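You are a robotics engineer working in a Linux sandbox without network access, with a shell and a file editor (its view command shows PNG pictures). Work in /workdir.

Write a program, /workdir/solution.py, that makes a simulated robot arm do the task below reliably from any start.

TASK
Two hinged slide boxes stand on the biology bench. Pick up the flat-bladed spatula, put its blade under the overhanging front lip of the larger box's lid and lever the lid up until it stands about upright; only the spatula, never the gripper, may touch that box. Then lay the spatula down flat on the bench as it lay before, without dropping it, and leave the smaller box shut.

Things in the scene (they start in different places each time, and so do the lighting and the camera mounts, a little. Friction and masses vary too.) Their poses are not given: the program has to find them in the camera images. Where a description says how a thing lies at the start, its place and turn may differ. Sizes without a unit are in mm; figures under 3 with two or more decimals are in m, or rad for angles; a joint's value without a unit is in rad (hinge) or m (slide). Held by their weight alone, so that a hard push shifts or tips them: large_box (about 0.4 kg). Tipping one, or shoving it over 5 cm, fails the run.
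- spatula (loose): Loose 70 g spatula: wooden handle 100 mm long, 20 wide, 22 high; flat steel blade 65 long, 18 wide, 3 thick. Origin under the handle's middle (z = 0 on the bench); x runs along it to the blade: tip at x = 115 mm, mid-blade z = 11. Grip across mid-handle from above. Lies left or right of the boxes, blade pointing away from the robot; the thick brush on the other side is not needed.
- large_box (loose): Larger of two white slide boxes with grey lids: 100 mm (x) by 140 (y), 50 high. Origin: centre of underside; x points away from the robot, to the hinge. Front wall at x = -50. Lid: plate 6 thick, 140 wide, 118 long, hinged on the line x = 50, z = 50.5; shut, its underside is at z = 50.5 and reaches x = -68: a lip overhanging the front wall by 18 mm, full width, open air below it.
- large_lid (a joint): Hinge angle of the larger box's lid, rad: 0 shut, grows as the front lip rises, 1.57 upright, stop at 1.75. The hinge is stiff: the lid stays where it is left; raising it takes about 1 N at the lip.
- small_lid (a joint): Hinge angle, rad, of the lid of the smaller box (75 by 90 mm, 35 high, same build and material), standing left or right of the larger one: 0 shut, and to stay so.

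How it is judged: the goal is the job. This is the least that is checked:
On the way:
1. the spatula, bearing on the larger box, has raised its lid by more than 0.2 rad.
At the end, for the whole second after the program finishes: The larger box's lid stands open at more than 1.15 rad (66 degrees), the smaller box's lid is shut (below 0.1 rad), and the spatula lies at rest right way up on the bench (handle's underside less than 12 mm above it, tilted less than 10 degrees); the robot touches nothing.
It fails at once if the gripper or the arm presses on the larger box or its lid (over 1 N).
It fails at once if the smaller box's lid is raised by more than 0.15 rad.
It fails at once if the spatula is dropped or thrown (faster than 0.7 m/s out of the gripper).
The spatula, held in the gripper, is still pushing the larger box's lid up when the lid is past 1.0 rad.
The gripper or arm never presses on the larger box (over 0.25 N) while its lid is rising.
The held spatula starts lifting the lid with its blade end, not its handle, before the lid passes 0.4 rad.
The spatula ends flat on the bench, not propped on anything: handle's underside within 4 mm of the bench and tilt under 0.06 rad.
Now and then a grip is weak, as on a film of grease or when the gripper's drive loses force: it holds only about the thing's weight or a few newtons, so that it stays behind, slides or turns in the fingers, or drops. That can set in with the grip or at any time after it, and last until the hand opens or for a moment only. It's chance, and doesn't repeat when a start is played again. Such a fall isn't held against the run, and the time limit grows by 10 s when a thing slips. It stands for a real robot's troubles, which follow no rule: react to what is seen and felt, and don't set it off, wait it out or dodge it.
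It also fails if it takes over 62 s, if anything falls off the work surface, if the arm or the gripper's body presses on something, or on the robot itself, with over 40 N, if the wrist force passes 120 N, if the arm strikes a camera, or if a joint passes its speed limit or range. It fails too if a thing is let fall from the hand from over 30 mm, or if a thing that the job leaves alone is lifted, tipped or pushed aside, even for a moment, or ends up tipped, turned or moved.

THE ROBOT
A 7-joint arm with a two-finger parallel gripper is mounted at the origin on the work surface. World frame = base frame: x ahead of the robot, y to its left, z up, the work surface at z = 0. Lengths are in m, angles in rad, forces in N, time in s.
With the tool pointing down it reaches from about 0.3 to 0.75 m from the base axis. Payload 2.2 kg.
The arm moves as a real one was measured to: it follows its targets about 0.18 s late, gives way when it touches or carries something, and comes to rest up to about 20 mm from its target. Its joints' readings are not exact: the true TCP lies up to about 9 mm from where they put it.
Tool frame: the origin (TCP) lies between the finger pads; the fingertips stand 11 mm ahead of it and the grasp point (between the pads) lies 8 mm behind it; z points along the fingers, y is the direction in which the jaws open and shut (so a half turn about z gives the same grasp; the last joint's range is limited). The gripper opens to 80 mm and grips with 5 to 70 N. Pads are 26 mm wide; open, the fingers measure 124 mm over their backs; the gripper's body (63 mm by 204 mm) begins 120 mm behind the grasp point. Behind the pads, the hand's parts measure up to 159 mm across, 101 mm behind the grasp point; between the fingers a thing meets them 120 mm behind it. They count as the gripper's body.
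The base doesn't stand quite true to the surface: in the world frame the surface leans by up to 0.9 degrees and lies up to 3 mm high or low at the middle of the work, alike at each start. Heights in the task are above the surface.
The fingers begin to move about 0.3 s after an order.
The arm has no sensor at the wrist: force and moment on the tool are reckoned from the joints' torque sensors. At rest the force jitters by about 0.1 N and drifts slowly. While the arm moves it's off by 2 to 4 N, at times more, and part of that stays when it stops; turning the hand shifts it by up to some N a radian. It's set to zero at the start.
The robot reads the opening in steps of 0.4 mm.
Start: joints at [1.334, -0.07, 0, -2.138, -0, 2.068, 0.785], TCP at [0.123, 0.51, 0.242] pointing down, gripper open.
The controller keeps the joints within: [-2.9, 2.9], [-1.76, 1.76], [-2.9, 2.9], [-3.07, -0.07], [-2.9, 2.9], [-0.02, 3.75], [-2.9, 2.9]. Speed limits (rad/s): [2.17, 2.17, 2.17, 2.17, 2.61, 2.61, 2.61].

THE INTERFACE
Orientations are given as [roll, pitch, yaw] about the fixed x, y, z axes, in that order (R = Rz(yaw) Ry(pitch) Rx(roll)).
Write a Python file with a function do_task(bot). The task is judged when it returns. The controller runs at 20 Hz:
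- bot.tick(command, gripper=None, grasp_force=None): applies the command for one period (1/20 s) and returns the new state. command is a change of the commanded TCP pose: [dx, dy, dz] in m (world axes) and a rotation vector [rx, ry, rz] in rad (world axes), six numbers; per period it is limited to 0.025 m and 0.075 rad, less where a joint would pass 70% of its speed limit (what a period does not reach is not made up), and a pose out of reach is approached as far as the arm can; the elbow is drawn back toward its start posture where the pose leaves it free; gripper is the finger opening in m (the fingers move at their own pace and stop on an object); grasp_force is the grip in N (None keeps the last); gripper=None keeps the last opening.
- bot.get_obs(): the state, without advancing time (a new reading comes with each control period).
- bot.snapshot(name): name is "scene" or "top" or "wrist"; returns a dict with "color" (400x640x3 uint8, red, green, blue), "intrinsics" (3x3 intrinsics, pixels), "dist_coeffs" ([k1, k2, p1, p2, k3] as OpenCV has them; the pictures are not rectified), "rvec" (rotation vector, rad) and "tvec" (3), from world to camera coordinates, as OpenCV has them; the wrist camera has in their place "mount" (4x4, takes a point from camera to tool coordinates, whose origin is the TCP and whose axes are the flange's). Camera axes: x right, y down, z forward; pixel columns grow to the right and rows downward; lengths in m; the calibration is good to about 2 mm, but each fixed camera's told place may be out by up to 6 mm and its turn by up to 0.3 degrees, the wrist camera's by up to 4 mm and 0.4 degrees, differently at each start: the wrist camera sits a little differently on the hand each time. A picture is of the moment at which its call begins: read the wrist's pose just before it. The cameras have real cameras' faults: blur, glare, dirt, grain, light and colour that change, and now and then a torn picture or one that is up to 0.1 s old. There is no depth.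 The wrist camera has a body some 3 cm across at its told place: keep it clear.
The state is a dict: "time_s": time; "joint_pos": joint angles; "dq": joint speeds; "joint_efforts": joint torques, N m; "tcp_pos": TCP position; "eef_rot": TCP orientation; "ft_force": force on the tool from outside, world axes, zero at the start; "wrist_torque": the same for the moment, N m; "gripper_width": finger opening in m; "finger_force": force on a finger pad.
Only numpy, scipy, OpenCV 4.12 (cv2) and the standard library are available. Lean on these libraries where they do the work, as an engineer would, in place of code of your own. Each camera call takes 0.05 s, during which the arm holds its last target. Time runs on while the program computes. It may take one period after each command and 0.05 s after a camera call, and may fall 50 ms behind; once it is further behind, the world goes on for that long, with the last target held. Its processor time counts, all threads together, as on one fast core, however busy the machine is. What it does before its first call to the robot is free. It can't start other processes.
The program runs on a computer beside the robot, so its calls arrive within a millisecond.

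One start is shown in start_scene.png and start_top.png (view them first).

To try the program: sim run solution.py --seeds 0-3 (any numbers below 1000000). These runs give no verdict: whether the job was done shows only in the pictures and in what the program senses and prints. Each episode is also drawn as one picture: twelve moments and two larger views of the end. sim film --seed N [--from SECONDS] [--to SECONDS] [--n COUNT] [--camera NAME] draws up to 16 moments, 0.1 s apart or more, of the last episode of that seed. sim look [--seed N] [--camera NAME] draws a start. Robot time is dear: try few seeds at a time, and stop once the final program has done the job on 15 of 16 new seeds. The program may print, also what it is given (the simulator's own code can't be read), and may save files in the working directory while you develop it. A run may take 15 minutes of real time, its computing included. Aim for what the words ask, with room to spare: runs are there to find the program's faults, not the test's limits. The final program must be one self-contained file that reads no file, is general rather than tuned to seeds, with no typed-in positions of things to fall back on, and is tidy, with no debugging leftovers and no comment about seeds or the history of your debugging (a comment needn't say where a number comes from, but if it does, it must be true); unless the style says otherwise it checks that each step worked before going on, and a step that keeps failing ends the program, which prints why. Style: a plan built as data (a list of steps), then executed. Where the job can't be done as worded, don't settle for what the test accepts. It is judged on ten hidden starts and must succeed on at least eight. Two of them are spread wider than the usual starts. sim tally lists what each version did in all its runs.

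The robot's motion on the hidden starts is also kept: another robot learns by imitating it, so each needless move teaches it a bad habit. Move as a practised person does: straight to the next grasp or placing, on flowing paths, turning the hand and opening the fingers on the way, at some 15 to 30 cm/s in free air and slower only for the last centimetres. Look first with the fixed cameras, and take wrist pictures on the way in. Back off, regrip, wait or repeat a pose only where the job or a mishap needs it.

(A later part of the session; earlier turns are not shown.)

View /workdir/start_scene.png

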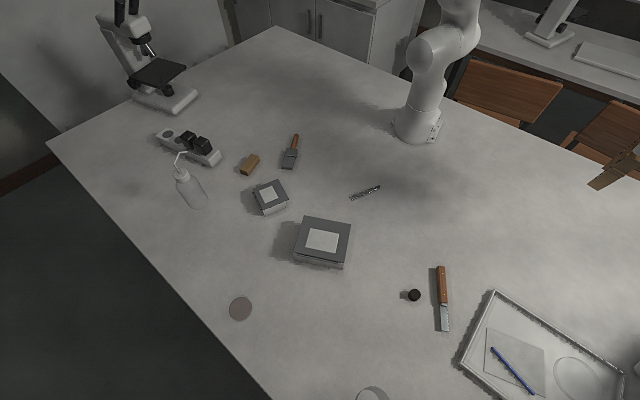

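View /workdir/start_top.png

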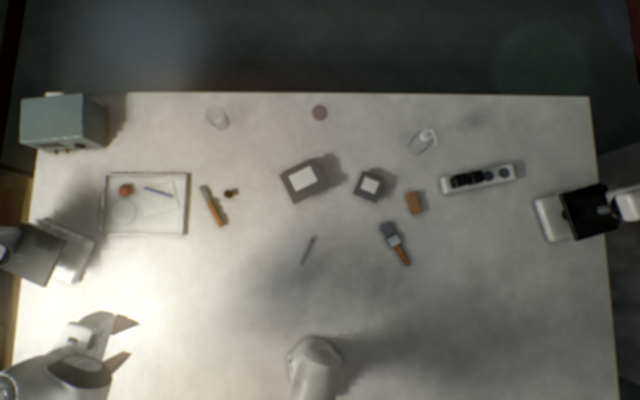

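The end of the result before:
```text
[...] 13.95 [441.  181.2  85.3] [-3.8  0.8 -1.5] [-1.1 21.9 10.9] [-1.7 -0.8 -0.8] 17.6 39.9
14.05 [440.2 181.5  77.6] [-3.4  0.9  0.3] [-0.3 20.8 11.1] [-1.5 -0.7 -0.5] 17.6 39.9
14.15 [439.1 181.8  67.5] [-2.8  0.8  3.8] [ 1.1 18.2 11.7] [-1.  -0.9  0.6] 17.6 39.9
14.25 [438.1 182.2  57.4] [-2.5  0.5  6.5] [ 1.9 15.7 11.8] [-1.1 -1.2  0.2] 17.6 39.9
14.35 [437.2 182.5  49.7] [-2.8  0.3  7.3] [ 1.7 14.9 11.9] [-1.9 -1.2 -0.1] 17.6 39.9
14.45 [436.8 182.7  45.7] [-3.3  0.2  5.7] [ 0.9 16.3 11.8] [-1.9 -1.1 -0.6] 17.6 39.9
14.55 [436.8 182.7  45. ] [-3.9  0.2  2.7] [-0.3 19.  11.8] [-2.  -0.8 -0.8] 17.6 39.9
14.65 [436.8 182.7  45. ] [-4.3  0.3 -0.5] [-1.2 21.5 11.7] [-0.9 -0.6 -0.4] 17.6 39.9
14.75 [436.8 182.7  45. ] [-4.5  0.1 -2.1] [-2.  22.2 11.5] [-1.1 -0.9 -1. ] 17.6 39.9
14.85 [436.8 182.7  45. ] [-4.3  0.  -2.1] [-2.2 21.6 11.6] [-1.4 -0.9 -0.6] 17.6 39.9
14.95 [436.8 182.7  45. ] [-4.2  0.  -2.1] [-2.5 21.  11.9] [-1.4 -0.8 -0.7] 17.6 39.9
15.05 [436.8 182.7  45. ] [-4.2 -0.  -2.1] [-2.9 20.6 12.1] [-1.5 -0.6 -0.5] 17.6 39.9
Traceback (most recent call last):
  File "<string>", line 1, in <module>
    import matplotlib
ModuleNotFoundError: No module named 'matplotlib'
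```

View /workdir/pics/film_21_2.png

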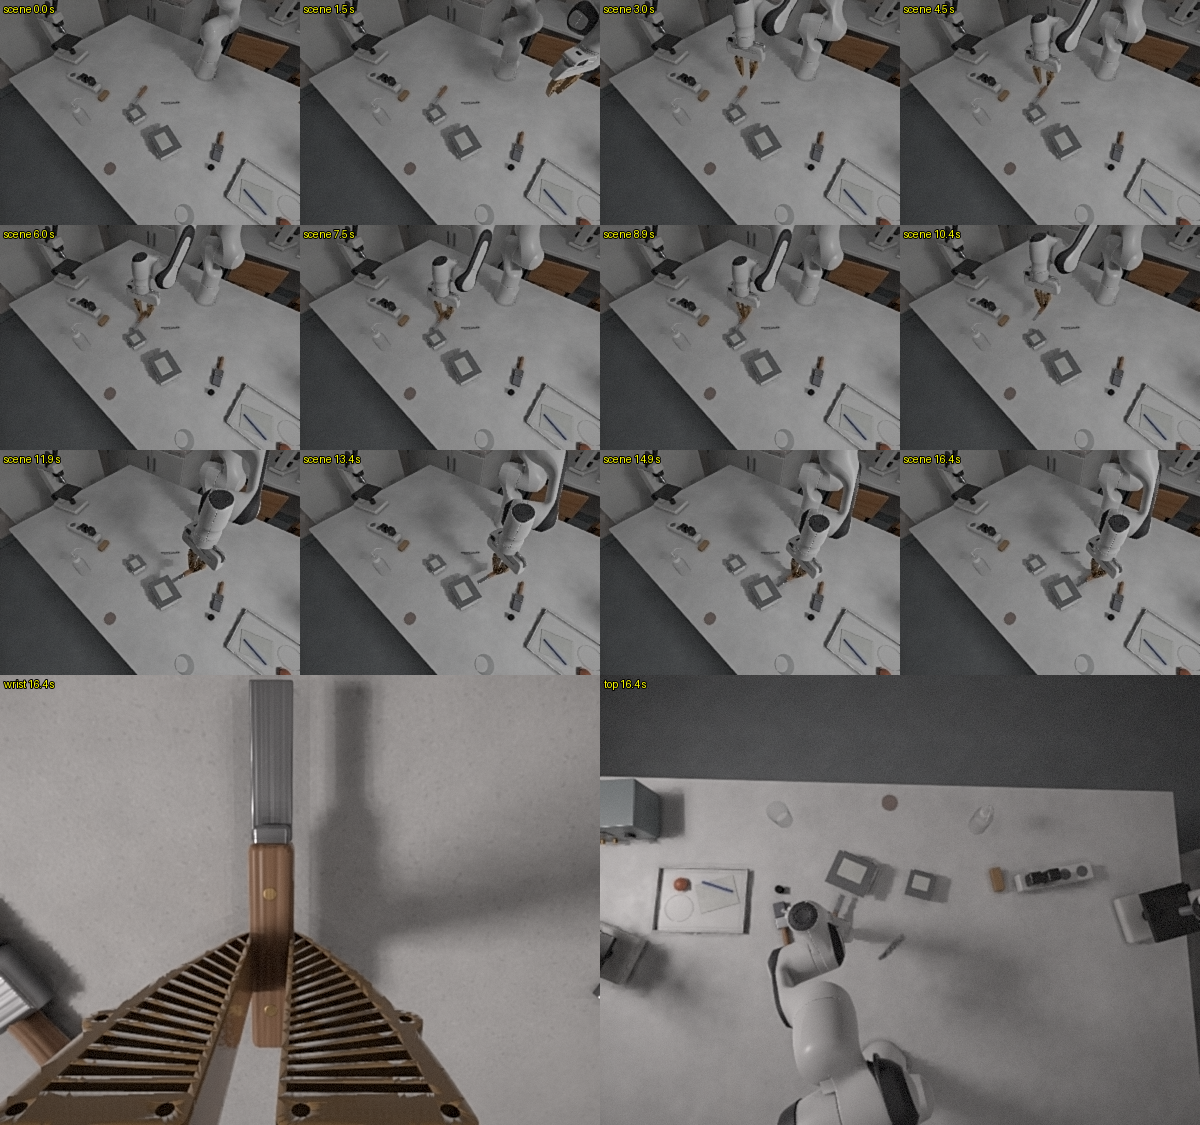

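```bash
cd /workdir; cat > p1.py <<'E'
from collections import namedtuple
from dataclasses import dataclass
from typing import Callable

import cv2
import numpy as np
from scipy.ndimage import gaussian_filter1d, uniform_filter1d
from scipy.optimize import least_squares
from scipy.spatial.transform import Rotation

cv2.setNumThreads(1)

# ---------------------------------------------------------------- the things (m, rad)
HANDLE_HALF_LENGTH, HANDLE_HALF_WIDTH, HANDLE_TOP = 0.050, 0.010, 0.022
BLADE_TIP = np.array([0.115, 0.0, 0.011])
LIP_X, HINGE_X, HINGE_Z = -0.068, 0.050, 0.0505
LID_HALF_WIDTH, LID_TOP = 0.070, 0.0565
LABEL_HALF_X, LABEL_HALF_Y = 0.030, 0.042


def frame(pose):
    """The 4x4 transform of a level pose (x, y, z, yaw)."""
    T = np.eye(4)
    c, s = np.cos(pose[3]), np.sin(pose[3])
    T[:2, :2] = [[c, -s], [s, c]]
    T[:3, 3] = pose[:3]
    return T


def apply(T, points):
    return np.asarray(points) @ T[:3, :3].T + T[:3, 3]


def tool_frame(obs):
    T = np.eye(4)
    T[:3, :3] = Rotation.from_euler("xyz", obs["eef_rot"]).as_matrix()
    T[:3, 3] = obs["tcp_pos"]
    return T


# ---------------------------------------------------------------- pictures
class View:
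    """A picture, and the camera that took it."""

    def __init__(self, shot, tool=None):
        self.color, self.K, self.dist = shot["color"], shot["intrinsics"], shot["dist_coeffs"]
        self.tool = tool
        if tool is None:
            self.from_world = np.eye(4)
            self.from_world[:3, :3] = cv2.Rodrigues(shot["rvec"])[0]
            self.from_world[:3, 3] = shot["tvec"]
        else:
            self.from_world = np.linalg.inv(tool @ shot["mount"])
        self.eye = np.linalg.inv(self.from_world)[:3, 3]
        bench = np.median(self.color[::8, ::8].reshape(-1, 3), axis=0) + 1.0
        self.white = bench.astype(np.float32)

    def sample(self, points):
        """The colour at world points, in units of the bench's; NaN outside the picture."""
        cam = apply(self.from_world, points.reshape(-1, points.shape[-2], 3))
        xy = cam[..., :2] / np.maximum(cam[..., 2:], 1e-3)
        r2 = np.minimum((xy * xy).sum(-1, keepdims=True), 4.0)
        uv = xy * (1 + r2 * (self.dist[0] + r2 * self.dist[1])) * np.diag(self.K)[:2] + self.K[:2, 2]
        rgb = cv2.remap(self.color.astype(np.float32), uv.astype(np.float32), None, cv2.INTER_LINEAR,
                        borderValue=(np.nan,) * 3)
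        return rgb.reshape(points.shape) / self.white


def brightness(rgb):
    return np.sqrt(rgb.mean(-1))


def woodiness(rgb):
    """How much redder than the bench a colour is."""
    return (rgb[..., 0] - rgb[..., 2]) / np.sqrt(rgb[..., 0] + rgb[..., 2] + 0.2)


# ---------------------------------------------------------------- coarse search
CELL = 0.005
GRID = np.stack(np.meshgrid(np.arange(0.15, 0.83, CELL), np.arange(-0.60, 0.60, CELL), indexing="ij"), -1)


class Pattern:
    """A thing's look from above, as rectangles (x0, x1, half width, weight), at many yaws."""

    def __init__(self, feature, height, rectangles, yaws):
        self.feature, self.height, self.yaws = feature, height, yaws
        x0, x1, half_width, _ = rectangles[0]
        self.half = int(np.hypot(max(-x0, x1), half_width) / CELL) + 1
        size = 2 * self.half + 1
        axis = (np.arange(4 * size) - 2 * size + 0.5) * CELL / 4
        X, Y = np.meshgrid(axis, axis, indexing="ij")
        self.templates = []
        for yaw in yaws:
            x, y = np.cos(yaw) * X + np.sin(yaw) * Y, np.cos(yaw) * Y - np.sin(yaw) * X
            look = np.full(X.shape, np.nan, np.float32)
            for x0, x1, half_width, value in rectangles:
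                look[(x > x0) & (x < x1) & (np.abs(y) < half_width)] = value
            look = np.nan_to_num(look - np.nanmean(look))
            self.templates.append(cv2.resize(look, (size, size), interpolation=cv2.INTER_AREA))
E
cat > t1.py <<'E'
from p1 import *
import pickle,time
def search(self,views,n=3):
    pts=np.dstack([GRID,np.full(GRID.shape[:2],self.height)])
    total=0
    for v in views:
        f=np.nan_to_num(self.feature(np.nan_to_num(v.sample(pts),nan=1.0))).astype(np.float32)
        sc=[]
        for t in self.templates:
            m=(t!=0).astype(np.float32); N=m.sum()
            a=cv2.filter2D(f,-1,t/np.linalg.norm(t)); s1=cv2.filter2D(f,-1,m); s2=cv2.filter2D(f*f,-1,m)
            sc.append(cv2.blur(a/np.sqrt(np.maximum(s2-s1*s1/N,0)+N*.03**2),(2,2)))
        total=total+np.array(sc)/len(views)
    out=[]
    for _ in range(n):
        k,i,j=np.unravel_index(total.argmax(),total.shape); out.append(np.r_[total[k,i,j],GRID[i,j],self.yaws[k]])
        total[:,max(i-10,0):i+11,max(j-10,0):j+11]=-1
    return out
LID=Pattern(brightness,LID_TOP,[(-.076,.058,.078,.7),(-.068,.05,.07,0),(-.03,.03,.042,1)],np.radians(np.arange(-56,57,7)))
H=Pattern(woodiness,.016,[(-.065,.065,.024,0),(-.05,.05,.011,1)],np.radians(np.arange(-90,90,7.5)))
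np.set_printoptions(precision=3,suppress=True,linewidth=200)
for i in range(16):
    d=pickle.load(open(f'data/start{i}.pkl','rb')); t=time.process_time()
    V=[View(d[n]) for n in ['scene','top']]
    print(i,*search(LID,V,2),'|',*search(H,V),round(time.process_time()-t,2))
E
python3 t1.py
```

```text
0 [0.678 0.675 0.185 0.244] [0.366 0.765 0.205 0.244] | [ 0.747  0.4   -0.185  0.524] [0.662 0.365 0.3   0.524] [ 0.506  0.605 -0.335  0.   ] 0.58
1 [ 0.658  0.66  -0.025  0.244] [ 0.328  0.66  -0.515  0.244] | [ 0.722  0.53  -0.28  -0.262] [ 0.672  0.35   0.355 -0.131] [ 0.554  0.555 -0.355  0.131] 0.58
2 [ 0.673  0.625  0.115 -0.367] [ 0.345  0.72   0.09  -0.244] | [0.7   0.395 0.33  0.262] [ 0.656  0.42  -0.21   0.131] [ 0.533  0.61  -0.385  0.262] 0.66
3 [ 0.75   0.565 -0.075  0.   ] [ 0.328  0.665 -0.525  0.122] | [0.691 0.345 0.36  0.262] [ 0.674  0.415 -0.24  -0.393] [ 0.568  0.585 -0.37   0.785] 0.62
4 [ 0.713  0.63   0.11  -0.244] [ 0.338  0.66  -0.52   0.244] | [ 0.726  0.37  -0.225  0.262] [0.671 0.42  0.295 0.524] [ 0.549  0.59  -0.39   0.262] 0.59
5 [ 0.718  0.65  -0.13  -0.244] [ 0.338  0.665 -0.53   0.122] | [0.805 0.5   0.29  0.131] [ 0.634  0.415 -0.3    0.   ] [ 0.551  0.58  -0.39   0.524] 0.6
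6 [ 0.744  0.665 -0.005  0.   ] [ 0.304  0.665 -0.525  0.122] | [ 0.791  0.41  -0.175 -0.654] [ 0.666  0.345  0.285 -0.393] [ 0.547  0.6   -0.34   0.393] 0.6
7 [ 0.727  0.58  -0.11  -0.367] [ 0.319  0.665 -0.52   0.122] | [ 0.685  0.41  -0.3    0.131] [0.643 0.425 0.365 0.   ] [ 0.52   0.545 -0.37   0.262] 0.58
8 [0.723 0.655 0.095 0.   ] [0.322 0.51  0.5   0.   ] | [0.72  0.32  0.375 0.262] [ 0.694  0.385 -0.275 -0.262] [ 0.522  0.605 -0.365  0.524] 0.56
9 [ 0.634  0.615 -0.025  0.367] [ 0.356  0.69   0.055 -0.977] | [ 0.718  0.51  -0.37  -0.131] [ 0.656  0.35   0.305 -0.262] [ 0.519  0.435 -0.47   0.393] 0.57
10 [ 0.68   0.625  0.095 -0.244] [ 0.33   0.665 -0.52   0.122] | [ 0.796  0.52  -0.205  0.131] [ 0.641  0.39   0.305 -0.262] [ 0.54   0.555 -0.38   0.654] 0.57
11 [ 0.728  0.61   0.    -0.611] [0.348 0.67  0.085 0.977] | [ 0.745  0.3   -0.38  -0.262] [ 0.693  0.415  0.27  -0.131] [ 0.532  0.53  -0.39   0.524] 0.57
12 [ 0.765  0.59  -0.06   0.244] [ 0.353  0.66  -0.515  0.244] | [ 0.841  0.475  0.255 -0.524] [ 0.746  0.335 -0.25  -0.262] [ 0.56   0.57  -0.345  0.393] 0.57
13 [ 0.701  0.62  -0.145 -0.244] [ 0.342  0.71  -0.165 -0.244] | [ 0.749  0.49   0.275 -0.131] [ 0.723  0.36  -0.24  -0.131] [ 0.543  0.61  -0.345  0.524] 0.6
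14 [ 0.722  0.61  -0.19   0.244] [ 0.324  0.665 -0.515  0.122] | [ 0.798  0.5    0.385 -0.131] [ 0.726  0.395 -0.28  -0.262] [ 0.555  0.56  -0.38   0.393] 0.57
15 [ 0.75   0.58   0.21  -0.122] [ 0.347  0.665 -0.52   0.122] | [ 0.811  0.445 -0.35   0.393] [0.721 0.375 0.325 0.131] [ 0.528  0.61  -0.38   0.131] 0.56
```

```bash
cd /workdir; cat > p2.py <<'E'

    def search(self, views, count):
        """The best `count` places of the pattern on the bench, as poses."""
        points = np.dstack([GRID, np.full(GRID.shape[:2], self.height)])
        window = (2 * self.half - 1,) * 2
        picture = 0.0
        for view in views:
            seen = self.feature(np.nan_to_num(view.sample(points), nan=1.0)).astype(np.float32)
            variance = cv2.blur(seen * seen, window) - cv2.blur(seen, window) ** 2
            picture = picture + np.array([cv2.filter2D(seen, -1, t) for t in self.templates]) / np.sqrt(variance + 1e-3)
        poses = []
        for _ in range(count):
            k, i, j = np.unravel_index(picture.argmax(), picture.shape)
            poses.append(np.array([*GRID[i, j], 0.0, self.yaws[k]]))
            picture[:, max(i - 8, 0):i + 9, max(j - 8, 0):j + 9] = -np.inf
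        return poses


LID_PATTERN = Pattern(brightness, LID_TOP,
                      [(LIP_X - 0.008, HINGE_X + 0.008, LID_HALF_WIDTH + 0.008, 0.7),
                       (LIP_X, HINGE_X, LID_HALF_WIDTH, 0.0),
                       (-LABEL_HALF_X, LABEL_HALF_X, LABEL_HALF_Y, 1.0)],
                      np.radians(np.arange(-56, 57, 8)))
HANDLE_PATTERN = Pattern(woodiness, 0.016,
                         [(-0.065, 0.065, 0.024, 0.0), (-HANDLE_HALF_LENGTH, HANDLE_HALF_LENGTH, 0.011, 1.0)],
                         np.radians(np.arange(-90, 90, 10)))


# ---------------------------------------------------------------- edge fitting
class Outline:
    """Short level edge pieces of a thing, across which a feature rises along the normal."""

    def __init__(self, feature, height, lines):
        self.feature, self.height = feature, height
        middle, half, normal, line = [], [], [], []
        for i, (start, end, rise, pieces) in enumerate(lines):
            step = np.subtract(end, start) / pieces
            for k in range(pieces):
                middle.append(start + (k + 0.5) * step)
                half.append(step / 2)
                normal.append(rise)
                line.append(i)
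        self.middle, self.half, self.normal, self.line = map(np.array, (middle, half, normal, line))
        self.lever = self.middle[:, 0] * self.normal[:, 1] - self.middle[:, 1] * self.normal[:, 0]

    def edge_strength(self, view, pose, offsets):
        """The feature's slope across each piece, at the given offsets from it."""
        along = np.linspace(-0.8, 0.8, 5)[:, None, None] * self.half[:, None, None]
        flat = self.middle[:, None, None] + along + offsets[:, None] * self.normal[:, None, None]
        points = np.concatenate([flat, np.full(flat.shape[:-1] + (1,), self.height)], -1)
        profile = self.feature(view.sample(apply(frame(pose), points))).mean(1)
        pixel = np.linalg.norm(view.eye - pose[:3]) / view.K[0, 0]
        sigma = 1.2 * pixel / (offsets[1] - offsets[0])
        return np.nan_to_num(gaussian_filter1d(profile, sigma, order=1, mode="nearest", truncate=3)) * sigma

    def fit(self, view, guess, reach, turn, height_spread):
        """Fit the pose near a guess. Returns it and, per line, the share of pieces that agree."""
        step = 0.0005
        span = int((reach + 0.012) / step)
        offsets = np.arange(-span, span + 1) * step
        slope = self.edge_strength(view, guess, offsets)
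        rows = np.arange(len(slope))

        shifts = np.arange(-reach, reach + 1e-6, 0.0015)
        trials = np.stack(np.meshgrid(shifts, shifts, np.linspace(-turn, turn, 9)), -1).reshape(-1, 3)
        moves = np.column_stack([self.normal, self.lever]) / step
        columns = np.clip(np.rint(trials @ moves.T).astype(int) + span, 6, 2 * span - 6)
        votes = cv2.dilate(np.sqrt(np.maximum(slope, 0)), np.ones((1, 3)))
        best = votes[rows, columns].sum(1).argmax()

        near = columns[best][:, None] + np.arange(-5, 6)
        peak = near[rows, slope[rows[:, None], near].argmax(1)]
        before, top, after = (slope[rows, peak + d] for d in (-1, 0, 1))
        found = (top > max(0.2 * np.percentile(top, 80), 0.004)) & (top >= np.maximum(before, after)) \
            & (np.minimum(before, after) > 0)
        if found.sum() < 5:
            return guess, np.zeros(self.line[-1] + 1)
        offset = offsets[peak] + step * 0.5 * (after - before) / np.maximum(2 * top - before - after, 1e-9)
        flat = self.middle + offset[:, None] * self.normal
        rays = apply(frame(guess), np.column_stack([flat, np.full(len(flat), self.height)])) - view.eye

        def misses(pose):
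            hits = view.eye + rays * ((pose[2] + self.height - view.eye[2]) / rays[:, 2:])
            local = (hits - pose[:3]) @ frame(pose)[:3, :2]
            return ((local - self.middle) * self.normal).sum(1) / 0.0005

        start = np.r_[apply(frame(guess), [*trials[best, :2], 0.0]), guess[3] + trials[best, 2]]
        spread = np.array([0.02, 0.02, height_spread, 0.2])
        pose = least_squares(lambda p: np.r_[misses(p)[found], (p - start) / spread], start,
                             loss="soft_l1", x_scale=spread, max_nfev=8).x
        agrees = found & (np.abs(misses(pose)) < 4)
        return pose, np.bincount(self.line, agrees) / np.bincount(self.line)


def rectangle(x0, x1, half_width, inward, along, across, margin):
    """The near, far, left and right lines of a rectangle; inward=1 if the feature is higher inside."""
    w = half_width
    return [((x0, margin - w), (x0, w - margin), (inward, 0), across),
            ((x1, margin - w), (x1, w - margin), (-inward, 0), across),
            ((x0 + margin, w), (x1 - margin, w), (0, -inward), along),
            ((x0 + margin, -w), (x1 - margin, -w), (0, inward), along)]


HANDLE_OUTLINE = Outline(woodiness, HANDLE_TOP - 0.002,
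                         rectangle(-HANDLE_HALF_LENGTH, HANDLE_HALF_LENGTH, HANDLE_HALF_WIDTH, 1, 6, 3, 0.004))
LID_OUTLINE = Outline(brightness, LID_TOP,
                      rectangle(LIP_X, HINGE_X, LID_HALF_WIDTH, -1, 10, 10, 0.003)
                      + rectangle(-LABEL_HALF_X, LABEL_HALF_X, LABEL_HALF_Y, 1, 6, 8, 0.003))


def wood_length(view, pose):
    """The length of the wood-coloured run along a pose's x axis."""
    x = np.arange(-0.09, 0.09, 0.001)
    points = np.stack(np.broadcast_arrays(x, np.array([[-0.003], [0.0], [0.003]]), 0.018), -1)
    profile = np.nan_to_num(woodiness(view.sample(apply(frame(pose), points)))).mean(0)
    return 0.001 * np.sum(profile > 0.5 * np.median(profile[np.abs(x) < 0.03]))
E
cat p1.py p2.py > per.py
cat > t2.py <<'E'
from per import *
import pickle,time
np.set_printoptions(precision=3,suppress=True,linewidth=220)
for i in range(16):
    d=pickle.load(open(f'data/start{i}.pkl','rb')); t=time.process_time()
    V=[View(d[n]) for n in ['scene','top']]
    b=LID_PATTERN.search(V,1)[0]; H=HANDLE_PATTERN.search(V,3); t1=time.process_time()-t
    print(i,b,round(t1,2))
    for v in V: print('   lid',*LID_OUTLINE.fit(v,b,.015,.1,1e-4))
    for h in H:
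        r=[HANDLE_OUTLINE.fit(v,h,.015,.12,1e-4) for v in V]
        print('   h',*[x for (p,s),v in zip(r,V) for x in (p,s.round(1),round(wood_length(v,p),3))])
    print(time.process_time()-t)
for k in (363701,337331,382235):
    S,log,pics=pickle.load(open(f'data/x{k}.pkl','rb'))
    V=[View(S[n]) for n in ['scene','top']]
    b=LID_PATTERN.search(V,1)[0]; H=HANDLE_PATTERN.search(V,3); h=[h for h in H if h[1]<0][0]
    for tag,o,s in pics[1:6]:
        t=time.process_time();v=View(s,tool_frame(o)); p,a=HANDLE_OUTLINE.fit(v,h,.02,.12,.01);p,a=HANDLE_OUTLINE.fit(v,p,.003,.02,.01); print(tag,p*1e3,a,o['tcp_pos'],time.process_time()-t)
    tag,o,s=pics[7];v=View(s,tool_frame(o)); p,a=LID_OUTLINE.fit(v,b,.02,.08,.01);print(p*1e3,a);p,a=LID_OUTLINE.fit(v,p,.003,.02,.01); print(tag,p*1e3,a)
E
python3 t2.py
```

```text
0 [0.67  0.18  0.    0.279] 0.16
   lid [ 0.665  0.179 -0.     0.248] [1.  0.1 1.  0.1 1.  1.  1.  1. ]
   lid [0.676 0.181 0.    0.259] [0.5   1.    0.9   0.1   1.    1.    0.167 1.   ]
   h [ 0.39  -0.188  0.     0.518] [1. 1. 1. 1.] 0.102 [ 0.406 -0.183 -0.     0.499] [1. 0. 1. 1.] 0.095
   h [ 0.355  0.293 -0.     0.586] [0.  1.  0.8 1. ] 0.08 [ 0.364  0.296 -0.     0.537] [0.  1.  0.5 0.3] 0.076
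   h [ 0.602 -0.328  0.     0.069] [0. 0. 1. 0.] 0.082 [ 0.605 -0.335  0.     0.   ] [0. 0. 0. 0.] 0.081
0.355625722
1 [ 0.655 -0.025  0.     0.279] 0.31
   lid [ 0.66  -0.03  -0.     0.274] [0.2 0.1 1.  1.  1.  1.  1.  1. ]
   lid [ 0.651 -0.021 -0.     0.28 ] [0.  0.9 1.  1.  1.  1.  1.  1. ]
   h [ 0.346  0.347 -0.    -0.125] [0.  1.  0.7 0.5] 0.079 [ 0.357  0.351 -0.    -0.133] [1. 0. 1. 0.] 0.078
   h [ 0.529 -0.282 -0.    -0.211] [1. 1. 0. 0.] 0.098 [ 0.518 -0.277 -0.    -0.21 ] [0.3 1.  1.  1. ] 0.098
   h [ 0.555 -0.355  0.     0.175] [0. 0. 0. 0.] 0.09 [ 0.555 -0.355  0.     0.175] [0. 0. 0. 0.] 0.081
0.44128327099999987
2 [ 0.62   0.115  0.    -0.419] 0.31
   lid [ 0.618  0.118 -0.    -0.391] [1.  0.1 1.  0.4 1.  1.  1.  1. ]
   lid [ 0.627  0.112  0.    -0.382] [1.    0.2   0.2   0.5   0.    1.    0.667 1.   ]
   h [ 0.402  0.333 -0.     0.254] [1.  0.  0.8 0.8] 0.081 [ 0.386  0.323 -0.     0.266] [0.  1.  0.2 0.8] 0.077
   h [ 0.416 -0.204 -0.     0.222] [1.  0.7 0.3 0. ] 0.1 [ 0.427 -0.216 -0.     0.183] [1. 0. 1. 1.] 0.095
   h [ 0.61  -0.385  0.     0.213] [0.  0.  0.  0.8] 0.086 [ 0.61  -0.385  0.     0.349] [0. 0. 0. 0.] 0.079
0.44381468300000004
3 [ 0.565 -0.075  0.     0.   ] 0.3
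   lid [ 0.569 -0.076  0.    -0.069] [0.  0.1 1.  0.2 0.  0.  1.  1. ]
   lid [ 0.564 -0.081  0.    -0.063] [0.6  0.3  1.   0.   0.75 1.   0.   1.  ]
   h [ 0.426 -0.241  0.    -0.349] [1.  0.  0.2 1. ] 0.08 [ 0.404 -0.241 -0.    -0.412] [0.  1.  0.7 0.8] 0.078
   h [ 0.342  0.358 -0.     0.267] [0.3 1.  1.  1. ] 0.101 [0.339 0.351 0.    0.269] [0.  0.7 1.  0.5] 0.097
   h [ 0.589 -0.376 -0.     0.616] [0.7 1.  0.  0.7] 0.095 [ 0.585 -0.375  0.     0.698] [0. 0. 0. 0.] 0.079
0.4363205589999999
4 [ 0.63   0.11   0.    -0.279] 0.31
   lid [ 0.626  0.11   0.    -0.28 ] [0.9 0.  1.  0.4 0.5 1.  1.  1. ]
   lid [ 0.631  0.113  0.    -0.287] [1.  0.4 0.  0.4 0.  1.  1.  1. ]
   h [ 0.363 -0.232  0.     0.197] [0.7 0.7 0.  0.7] 0.1 [ 0.373 -0.222 -0.     0.172] [1. 0. 1. 1.] 0.095
   h [ 0.423  0.297 -0.     0.501] [1.  0.  0.8 0.7] 0.08 [0.412 0.287 0.    0.492] [0.  1.  0.8 0.7] 0.079
   h [ 0.585 -0.395  0.     0.349] [0. 0. 0. 0.] 0.092 [ 0.585 -0.395  0.     0.349] [0. 0. 0. 0.] 0.077
0.438546954
5 [ 0.645 -0.13   0.    -0.279] 0.3
   lid [ 0.647 -0.131  0.    -0.311] [0.1  0.2  0.9  0.7  0.5  0.75 1.   1.  ]
   lid [ 0.645 -0.128  0.    -0.289] [0.2  0.9  1.   0.3  0.75 1.   0.   1.  ]
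   h [ 0.498  0.286 -0.     0.131] [1. 1. 1. 1.] 0.099 [ 0.496  0.285 -0.     0.132] [0.  0.3 0.8 0.7] 0.094
   h [ 0.426 -0.305  0.     0.004] [0.7 0.3 0.8 1. ] 0.079 [ 0.404 -0.297 -0.    -0.034] [0. 1. 0. 1.] 0.077
   h [ 0.589 -0.404 -0.     0.481] [1.  0.7 0.  0.7] 0.093 [ 0.58  -0.39   0.     0.524] [0. 0. 0. 0.] 0.079
0.438792737
6 [ 0.665 -0.01   0.    -0.14 ] 0.3
   lid [ 0.667 -0.007  0.    -0.078] [1.    0.    1.    1.    0.625 0.625 1.    1.   ]
   lid [ 0.662 -0.01  -0.    -0.087] [1.    0.3   1.    0.7   0.125 1.    0.    1.   ]
   h [ 0.411 -0.178 -0.    -0.652] [1.  1.  0.  0.5] 0.099 [ 0.408 -0.181 -0.    -0.649] [1. 0. 1. 0.] 0.095
   h [ 0.342  0.288 -0.    -0.39 ] [0.  1.  0.7 0.8] 0.078 [ 0.335  0.284 -0.    -0.506] [0.  1.  0.3 0.3] 0.072
   h [ 0.605 -0.35   0.     0.206] [0.  0.  0.  0.7] 0.085 [ 0.603 -0.336  0.     0.381] [0.7 0.  0.2 0.3] 0.078
0.4446062129999997
7 [ 0.575 -0.115  0.    -0.419] 0.29
   lid [ 0.571 -0.112  0.    -0.381] [0.7   0.1   0.1   1.    0.125 0.375 1.    1.   ]
   lid [ 0.579 -0.116  0.    -0.373] [1.  0.3 1.  0.6 0.  1.  0.  1. ]
   h [ 0.414 -0.295 -0.     0.252] [1.  0.  0.7 1. ] 0.079 [ 0.404 -0.304 -0.     0.166] [0.  1.  0.3 0.8] 0.077
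   h [ 0.421  0.365 -0.     0.028] [1.  0.7 1.  1. ] 0.099 [ 0.426  0.355 -0.     0.035] [0.  0.  1.  0.8] 0.092
   h [ 0.545 -0.37   0.     0.349] [0. 0. 0. 0.] 0.091 [ 0.545 -0.37   0.     0.349] [0. 0. 0. 0.] 0.077
0.4235254209999999
8 [0.655 0.09  0.    0.   ] 0.31
   lid [ 0.656  0.093 -0.     0.004] [1.   0.   1.   0.4  1.   0.75 1.   1.  ]
   lid [0.652 0.089 0.    0.018] [1.    0.7   0.9   0.    0.125 1.    0.    1.   ]
   h [ 0.383 -0.27   0.    -0.322] [0.  1.  0.3 0.3] 0.078 [ 0.376 -0.276 -0.    -0.362] [0.  1.  0.7 0.3] 0.08
   h [ 0.324  0.372 -0.     0.207] [1. 1. 1. 1.] 0.098 [ 0.313  0.369 -0.     0.26 ] [0.  0.3 0.3 0.8] 0.092
   h [ 0.603 -0.359 -0.     0.501] [1.  0.  0.7 0. ] 0.091 [ 0.601 -0.366  0.     0.435] [0. 0. 1. 0.] 0.078
0.44625714799999994
9 [ 0.61  -0.025  0.     0.279] 0.3
   lid [ 0.612 -0.024 -0.     0.344] [0.  0.1 0.9 0.  0.  0.  1.  1. ]
   lid [ 0.62  -0.029  0.     0.35 ] [0.1   0.8   1.    0.    0.    0.    0.    0.833]
   h [ 0.506 -0.364 -0.    -0.179] [1. 1. 0. 0.] 0.097 [ 0.513 -0.372 -0.    -0.138] [1. 1. 1. 1.] 0.096
   h [ 0.359  0.3   -0.    -0.188] [1.  0.  0.8 0. ] 0.079 [ 0.37   0.298 -0.    -0.183] [1.  0.  0.8 0.7] 0.074
   h [ 0.432 -0.478 -0.     0.201] [0.  0.  0.3 0.5] 0.09 [ 0.43  -0.475  0.     0.349] [0. 0. 0. 0.] 0.08
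0.43548780699999945
10 [ 0.625  0.095  0.    -0.14 ] 0.3
   lid [ 0.624  0.098 -0.    -0.2  ] [1.  0.  1.  0.3 1.  1.  1.  1. ]
   lid [ 0.624  0.093 -0.    -0.195] [0.9 0.2 0.8 0.1 0.5 1.  1.  1. ]
   h [ 0.519 -0.199 -0.     0.131] [1.  1.  0.3 0. ] 0.1 [ 0.521 -0.208 -0.     0.104] [0.7 0.  1.  1. ] 0.095
   h [ 0.387  0.304 -0.    -0.204] [0.  1.  0.8 0.8] 0.079 [ 0.383  0.296 -0.    -0.2  ] [0.  1.  0.8 0.7] 0.074
   h [ 0.546 -0.368 -0.     0.579] [1.  0.7 0.5 0. ] 0.095 [ 0.55  -0.38   0.     0.698] [0. 0. 0. 0.] 0.08
0.4337426769999997
11 [ 0.605  0.     0.    -0.698] 0.29
   lid [ 0.607 -0.001  0.    -0.66 ] [0.9   0.1   1.    0.8   0.75  0.625 1.    1.   ]
   lid [ 0.604  0.001 -0.    -0.646] [1.  0.5 0.  0.3 0.  1.  1.  1. ]
   h [ 0.399  0.272 -0.    -0.18 ] [0.  1.  0.7 0.8] 0.079 [ 0.416  0.265  0.    -0.155] [1. 0. 1. 0.] 0.073
   h [ 0.301 -0.379 -0.    -0.261] [1. 1. 0. 0.] 0.096 [ 0.298 -0.381 -0.    -0.228] [0. 0. 1. 1.] 0.095
   h [ 0.526 -0.385 -0.     0.452] [1.  0.7 0.7 0. ] 0.093 [ 0.525 -0.395  0.     0.524] [0. 0. 0. 0.] 0.08
0.4230981730000005
12 [ 0.585 -0.065  0.     0.279] 0.3
   lid [ 0.586 -0.064  0.     0.273] [0.1 0.1 1.  1.  1.  1.  1.  1. ]
   lid [ 0.584 -0.061  0.     0.284] [0.    0.9   1.    0.3   1.    0.125 0.167 1.   ]
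   h [ 0.473  0.253 -0.    -0.496] [1. 1. 1. 1.] 0.097 [ 0.471  0.251 -0.    -0.512] [1. 0. 1. 1.] 0.093
   h [ 0.346 -0.252  0.    -0.269] [0.7 0.  0.8 0.8] 0.079 [ 0.344 -0.253 -0.    -0.291] [1.  0.  0.8 0.7] 0.077
   h [ 0.576 -0.356 -0.     0.411] [1.  0.  0.  0.5] 0.093 [ 0.565 -0.35   0.     0.524] [0. 0. 0. 0.] 0.08
0.4290051479999999
13 [ 0.615 -0.145  0.    -0.14 ] 0.3
   lid [ 0.612 -0.148  0.    -0.18 ] [1.  0.1 1.  0.7 1.  1.  1.  1. ]
   lid [ 0.625 -0.146  0.    -0.169] [0.3 0.9 1.  0.3 0.5 1.  0.  1. ]
   h [ 0.341 -0.237  0.    -0.16 ] [0.  1.  0.8 1. ] 0.077 [ 0.351 -0.238 -0.    -0.199] [0.  1.  0.5 0.8] 0.076
   h [ 0.486  0.27  -0.    -0.2  ] [1. 1. 1. 1.] 0.099 [ 0.492  0.273 -0.    -0.205] [0.  0.3 1.  1. ] 0.094
   h [ 0.605 -0.355 -0.     0.412] [0.  0.7 0.  0.7] 0.09 [ 0.605 -0.35   0.     0.524] [0. 0. 0. 0.] 0.08
0.4369654230000002
14 [ 0.61  -0.19   0.     0.279] 0.29
   lid [ 0.609 -0.19   0.     0.272] [0.5  0.1  1.   1.   0.75 1.   1.   1.  ]
   lid [ 0.61  -0.191  0.     0.28 ] [0.  0.9 1.  0.2 0.  1.  0.  1. ]
   h [ 0.502  0.383 -0.    -0.123] [1. 1. 1. 1.] 0.099 [ 0.498  0.382 -0.    -0.128] [0. 0. 1. 1.] 0.091
   h [ 0.383 -0.275  0.    -0.21 ] [0.  1.  0.3 0.8] 0.08 [ 0.4   -0.285 -0.    -0.221] [0.3 0.  0.8 0.7] 0.078
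   h [ 0.555 -0.385  0.     0.349] [0. 0. 0. 0.] 0.093 [ 0.555 -0.385  0.     0.349] [0. 0. 0. 0.] 0.078
0.41007464999999943
15 [ 0.575  0.205  0.    -0.14 ] 0.3
   lid [ 0.575  0.206 -0.    -0.122] [0.9 0.2 1.  0.1 1.  1.  1.  1. ]
   lid [ 0.575  0.208 -0.    -0.107] [0.2   1.    0.7   0.2   1.    1.    0.667 1.   ]
   h [ 0.438 -0.35  -0.     0.395] [1.  1.  0.5 0.3] 0.101 [ 0.441 -0.353 -0.     0.339] [0.7 0.7 1.  1. ] 0.096
   h [ 0.371  0.321 -0.     0.174] [0.  1.  0.8 0.8] 0.078 [ 0.391  0.327 -0.     0.119] [1.  0.  0.3 0.7] 0.075
   h [ 0.61  -0.385  0.     0.349] [0. 0. 0. 0.] 0.089 [ 0.61  -0.385  0.     0.349] [0. 0. 0. 0.] 0.078
0.4254947929999995
high [ 397.39  -194.115   -2.138  486.726] [1. 1. 1. 1.] [ 0.385 -0.184  0.16 ] 0.009499383999999722
mid [ 398.635 -192.714    1.372  489.302] [1. 1. 1. 1.] [ 0.388 -0.187  0.079] 0.008383559000000318
low [ 399.119 -192.551    1.786  495.114] [1. 1. 1. 1.] [ 0.387 -0.186  0.039] 0.007294793000001576
at [ 399.457 -192.337    2.848  491.657] [1. 1. 1. 1.] [ 0.389 -0.186  0.022] 0.007877898000000272
closed [ 395.603 -183.567    3.904  510.76 ] [1.    1.    0.667 1.   ] [ 0.39  -0.185  0.022] 0.0074306879999994635
[673.276 173.784   4.421 234.411] [0.8   0.    0.4   0.3   0.75  0.    0.    0.167]
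over [673.222 174.009   4.753 236.943] [0.8   0.    0.4   0.3   0.875 0.    0.    0.167]
high [ 523.371 -287.363    0.518 -204.243] [0.667 1.    1.    1.   ] [ 0.514 -0.258  0.158] 0.009040389999999121
mid [ 524.487 -287.513    3.441 -218.036] [0.667 1.    1.    0.5  ] [ 0.512 -0.258  0.077] 0.008403890000000303
low [ 525.132 -287.272    4.59  -230.419] [0.333 1.    1.    0.333] [ 0.513 -0.257  0.04 ] 0.007825368000000665
at [ 517.344 -298.086    3.887  -47.852] [0.    0.    0.    0.833] [ 0.527 -0.283  0.039] 0.007280165999999255
closed [ 510.619 -290.765  -12.741 -176.386] [0.667 0.    0.667 0.333] [ 0.529 -0.288  0.039] 0.00777741099999929
[659.157 -32.015   5.563 273.687] [0.1   0.    0.5   0.4   1.    0.    0.333 0.167]
over [659.134 -32.217   5.567 270.693] [0.2   0.    0.5   0.4   1.    0.    0.167 0.167]
high [ 416.872 -223.542   -1.905  168.539] [1. 1. 1. 1.] [ 0.409 -0.204  0.16 ] 0.009297033999999371
mid [ 417.371 -221.86     0.591  167.66 ] [1. 1. 1. 1.] [ 0.412 -0.207  0.078] 0.007193893000000173
low [ 417.597 -221.099    1.408  166.235] [1. 1. 1. 1.] [ 0.412 -0.206  0.039] 0.007742964999998492
at [ 417.741 -220.505    2.047  161.046] [1. 1. 1. 1.] [ 0.413 -0.206  0.022] 0.008087312999998986
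closed [ 416.463 -205.231    2.841  191.804] [1.    1.    0.667 1.   ] [ 0.414 -0.205  0.022] 0.007822393999999733
[ 621.008  107.557    4.498 -399.072] [0.8   0.    0.4   0.5   0.75  0.    0.167 0.167]
over [ 620.967  107.47     4.625 -398.395] [0.9   0.    0.3   0.4   0.75  0.    0.    0.167]
```

```bash
cd /workdir; cat > t3.py <<'E'
from per import *
import pickle,time
np.set_printoptions(precision=1,suppress=True,linewidth=220)
def rect(v,p,z,x0,x1,w,res=.00025):
    X,Y=np.meshgrid(np.arange(x1,x0,-res),np.arange(w,-w,-res),indexing='ij')
    rgb=np.nan_to_num(v.sample(apply(frame(p),np.dstack([X,Y,0*X+z]))))
    return np.clip(rgb*190,0,255).astype(np.uint8)
def offs(O,v,p):
    o=np.arange(-12,13)*.0005; s=O.edge_strength(v,p,o)
    out=[]
    for l in range(O.line[-1]+1):
        m=s[O.line==l].mean(0); k=m.argmax(); w=np.maximum(m-.6*m[k],0); out.append((w@o/(w.sum()+1e-9))*1e3)
    return np.array(out)
A=[];B=[]
for k in (363701,337331,382235):
    S,log,pics=pickle.load(open(f'data/x{k}.pkl','rb'))
    V=[View(S[n]) for n in ['scene','top']]
    b=LID_PATTERN.search(V,1)[0]; H=HANDLE_PATTERN.search(V,3); h=[h for h in H if h[1]<0][0]
    for tag,o,s in pics[1:4]:
        v=View(s,tool_frame(o)); p,a=HANDLE_OUTLINE.fit(v,h,.02,.12,.01);p,a=HANDLE_OUTLINE.fit(v,p,.003,.02,.01)
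        A.append(rect(v,p,.021,-.06,.065,.02)); print(offs(HANDLE_OUTLINE,v,p))
    tag,o,s=pics[7];v=View(s,tool_frame(o)); p,a=LID_OUTLINE.fit(v,b,.02,.08,.01);B.append(rect(v,p,LID_TOP,-.08,0,.08)); print('lid',offs(LID_OUTLINE,v,p))
cv2.imwrite('pics/a.png',np.hstack(A)[...,::-1]);cv2.imwrite('pics/b.png',np.hstack(B)[...,::-1])
R=[]
for i in range(16):
    d=pickle.load(open(f'data/start{i}.pkl','rb'));V=[View(d[n]) for n in ['scene','top']]
    b=LID_PATTERN.search(V,1)[0]; p,_=LID_OUTLINE.fit(V[0],b,.015,.1,1e-4); R.append(offs(LID_OUTLINE,V[0],p)); print(R[-1])
E
python3 t3.py
```

View /workdir/pics/a.png

View /workdir/pics/b.png

```text
[-0.1 -0.   0.2  0.2]
[-0.1 -0.1  0.2  0.2]
[-0.  -0.1  0.3  0.2]
lid [ 0.   0.   0.   0.2  0.1  0.  -2.4  0.1]
[-1.  -0.4  0.7  0.8]
[-0.2 -0.1 -0.   1.6]
[ 0.  -0.  -0.1  1.7]
lid [ 5.2  0.  -0.2 -0.   0.   0.  -0.6 -0.8]
[-0.1 -0.1  0.2  0.2]
[-0.1 -0.2  0.3  0.3]
[-0.1 -0.1  0.4  0.5]
lid [ 0.   0.  -0.1  0.  -0.   0.   0.   0.2]
[-0.1  5.3 -0.4  4.7 -0.3 -0.1 -0.3  0.3]
[ 1.3  3.6 -0.  -0.5 -0.1 -0.   0.6 -0.3]
[-0.8  4.1 -0.6  0.2 -0.3  0.8  0.   0.6]
[ 4.1  0.7  0.4  1.8 -4.3  4.4 -0.1 -0.3]
[-0.1  5.1  0.2  1.1 -0.5  0.1 -0.6 -0.2]
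[ 0.9  4.4  1.6  1.6 -0.4  0.2 -0.4 -1. ]
[-0.3  5.1  0.6  0.6 -0.7  0.9 -0.2 -0.1]
[-0.1  5.4  2.6  0.4 -0.7  0.5 -0.6 -0.4]
[-0.6  4.6 -0.9  1.4 -0.5  0.8 -0.5  0.8]
[ 4.3  3.2  0.1  4.4 -3.7  3.8 -0.2  0.3]
[-0.5  5.2 -0.3  1.5 -0.1  0.4 -0.4  0.2]
[-0.2  4.3  1.2  0.9 -0.5  0.7 -0.2 -0.4]
[ 1.2  4.1  0.5 -0.1 -0.3 -0.2 -0.  -0.1]
[-0.4  3.9  1.9  0.6 -0.3  0.1  0.1 -0.8]
[-0.1  5.4  1.   0.2 -0.5  0.   0.2 -0.2]
[-0.2  3.1 -0.3  2.1 -0.   0.2 -0.   0.6]
```

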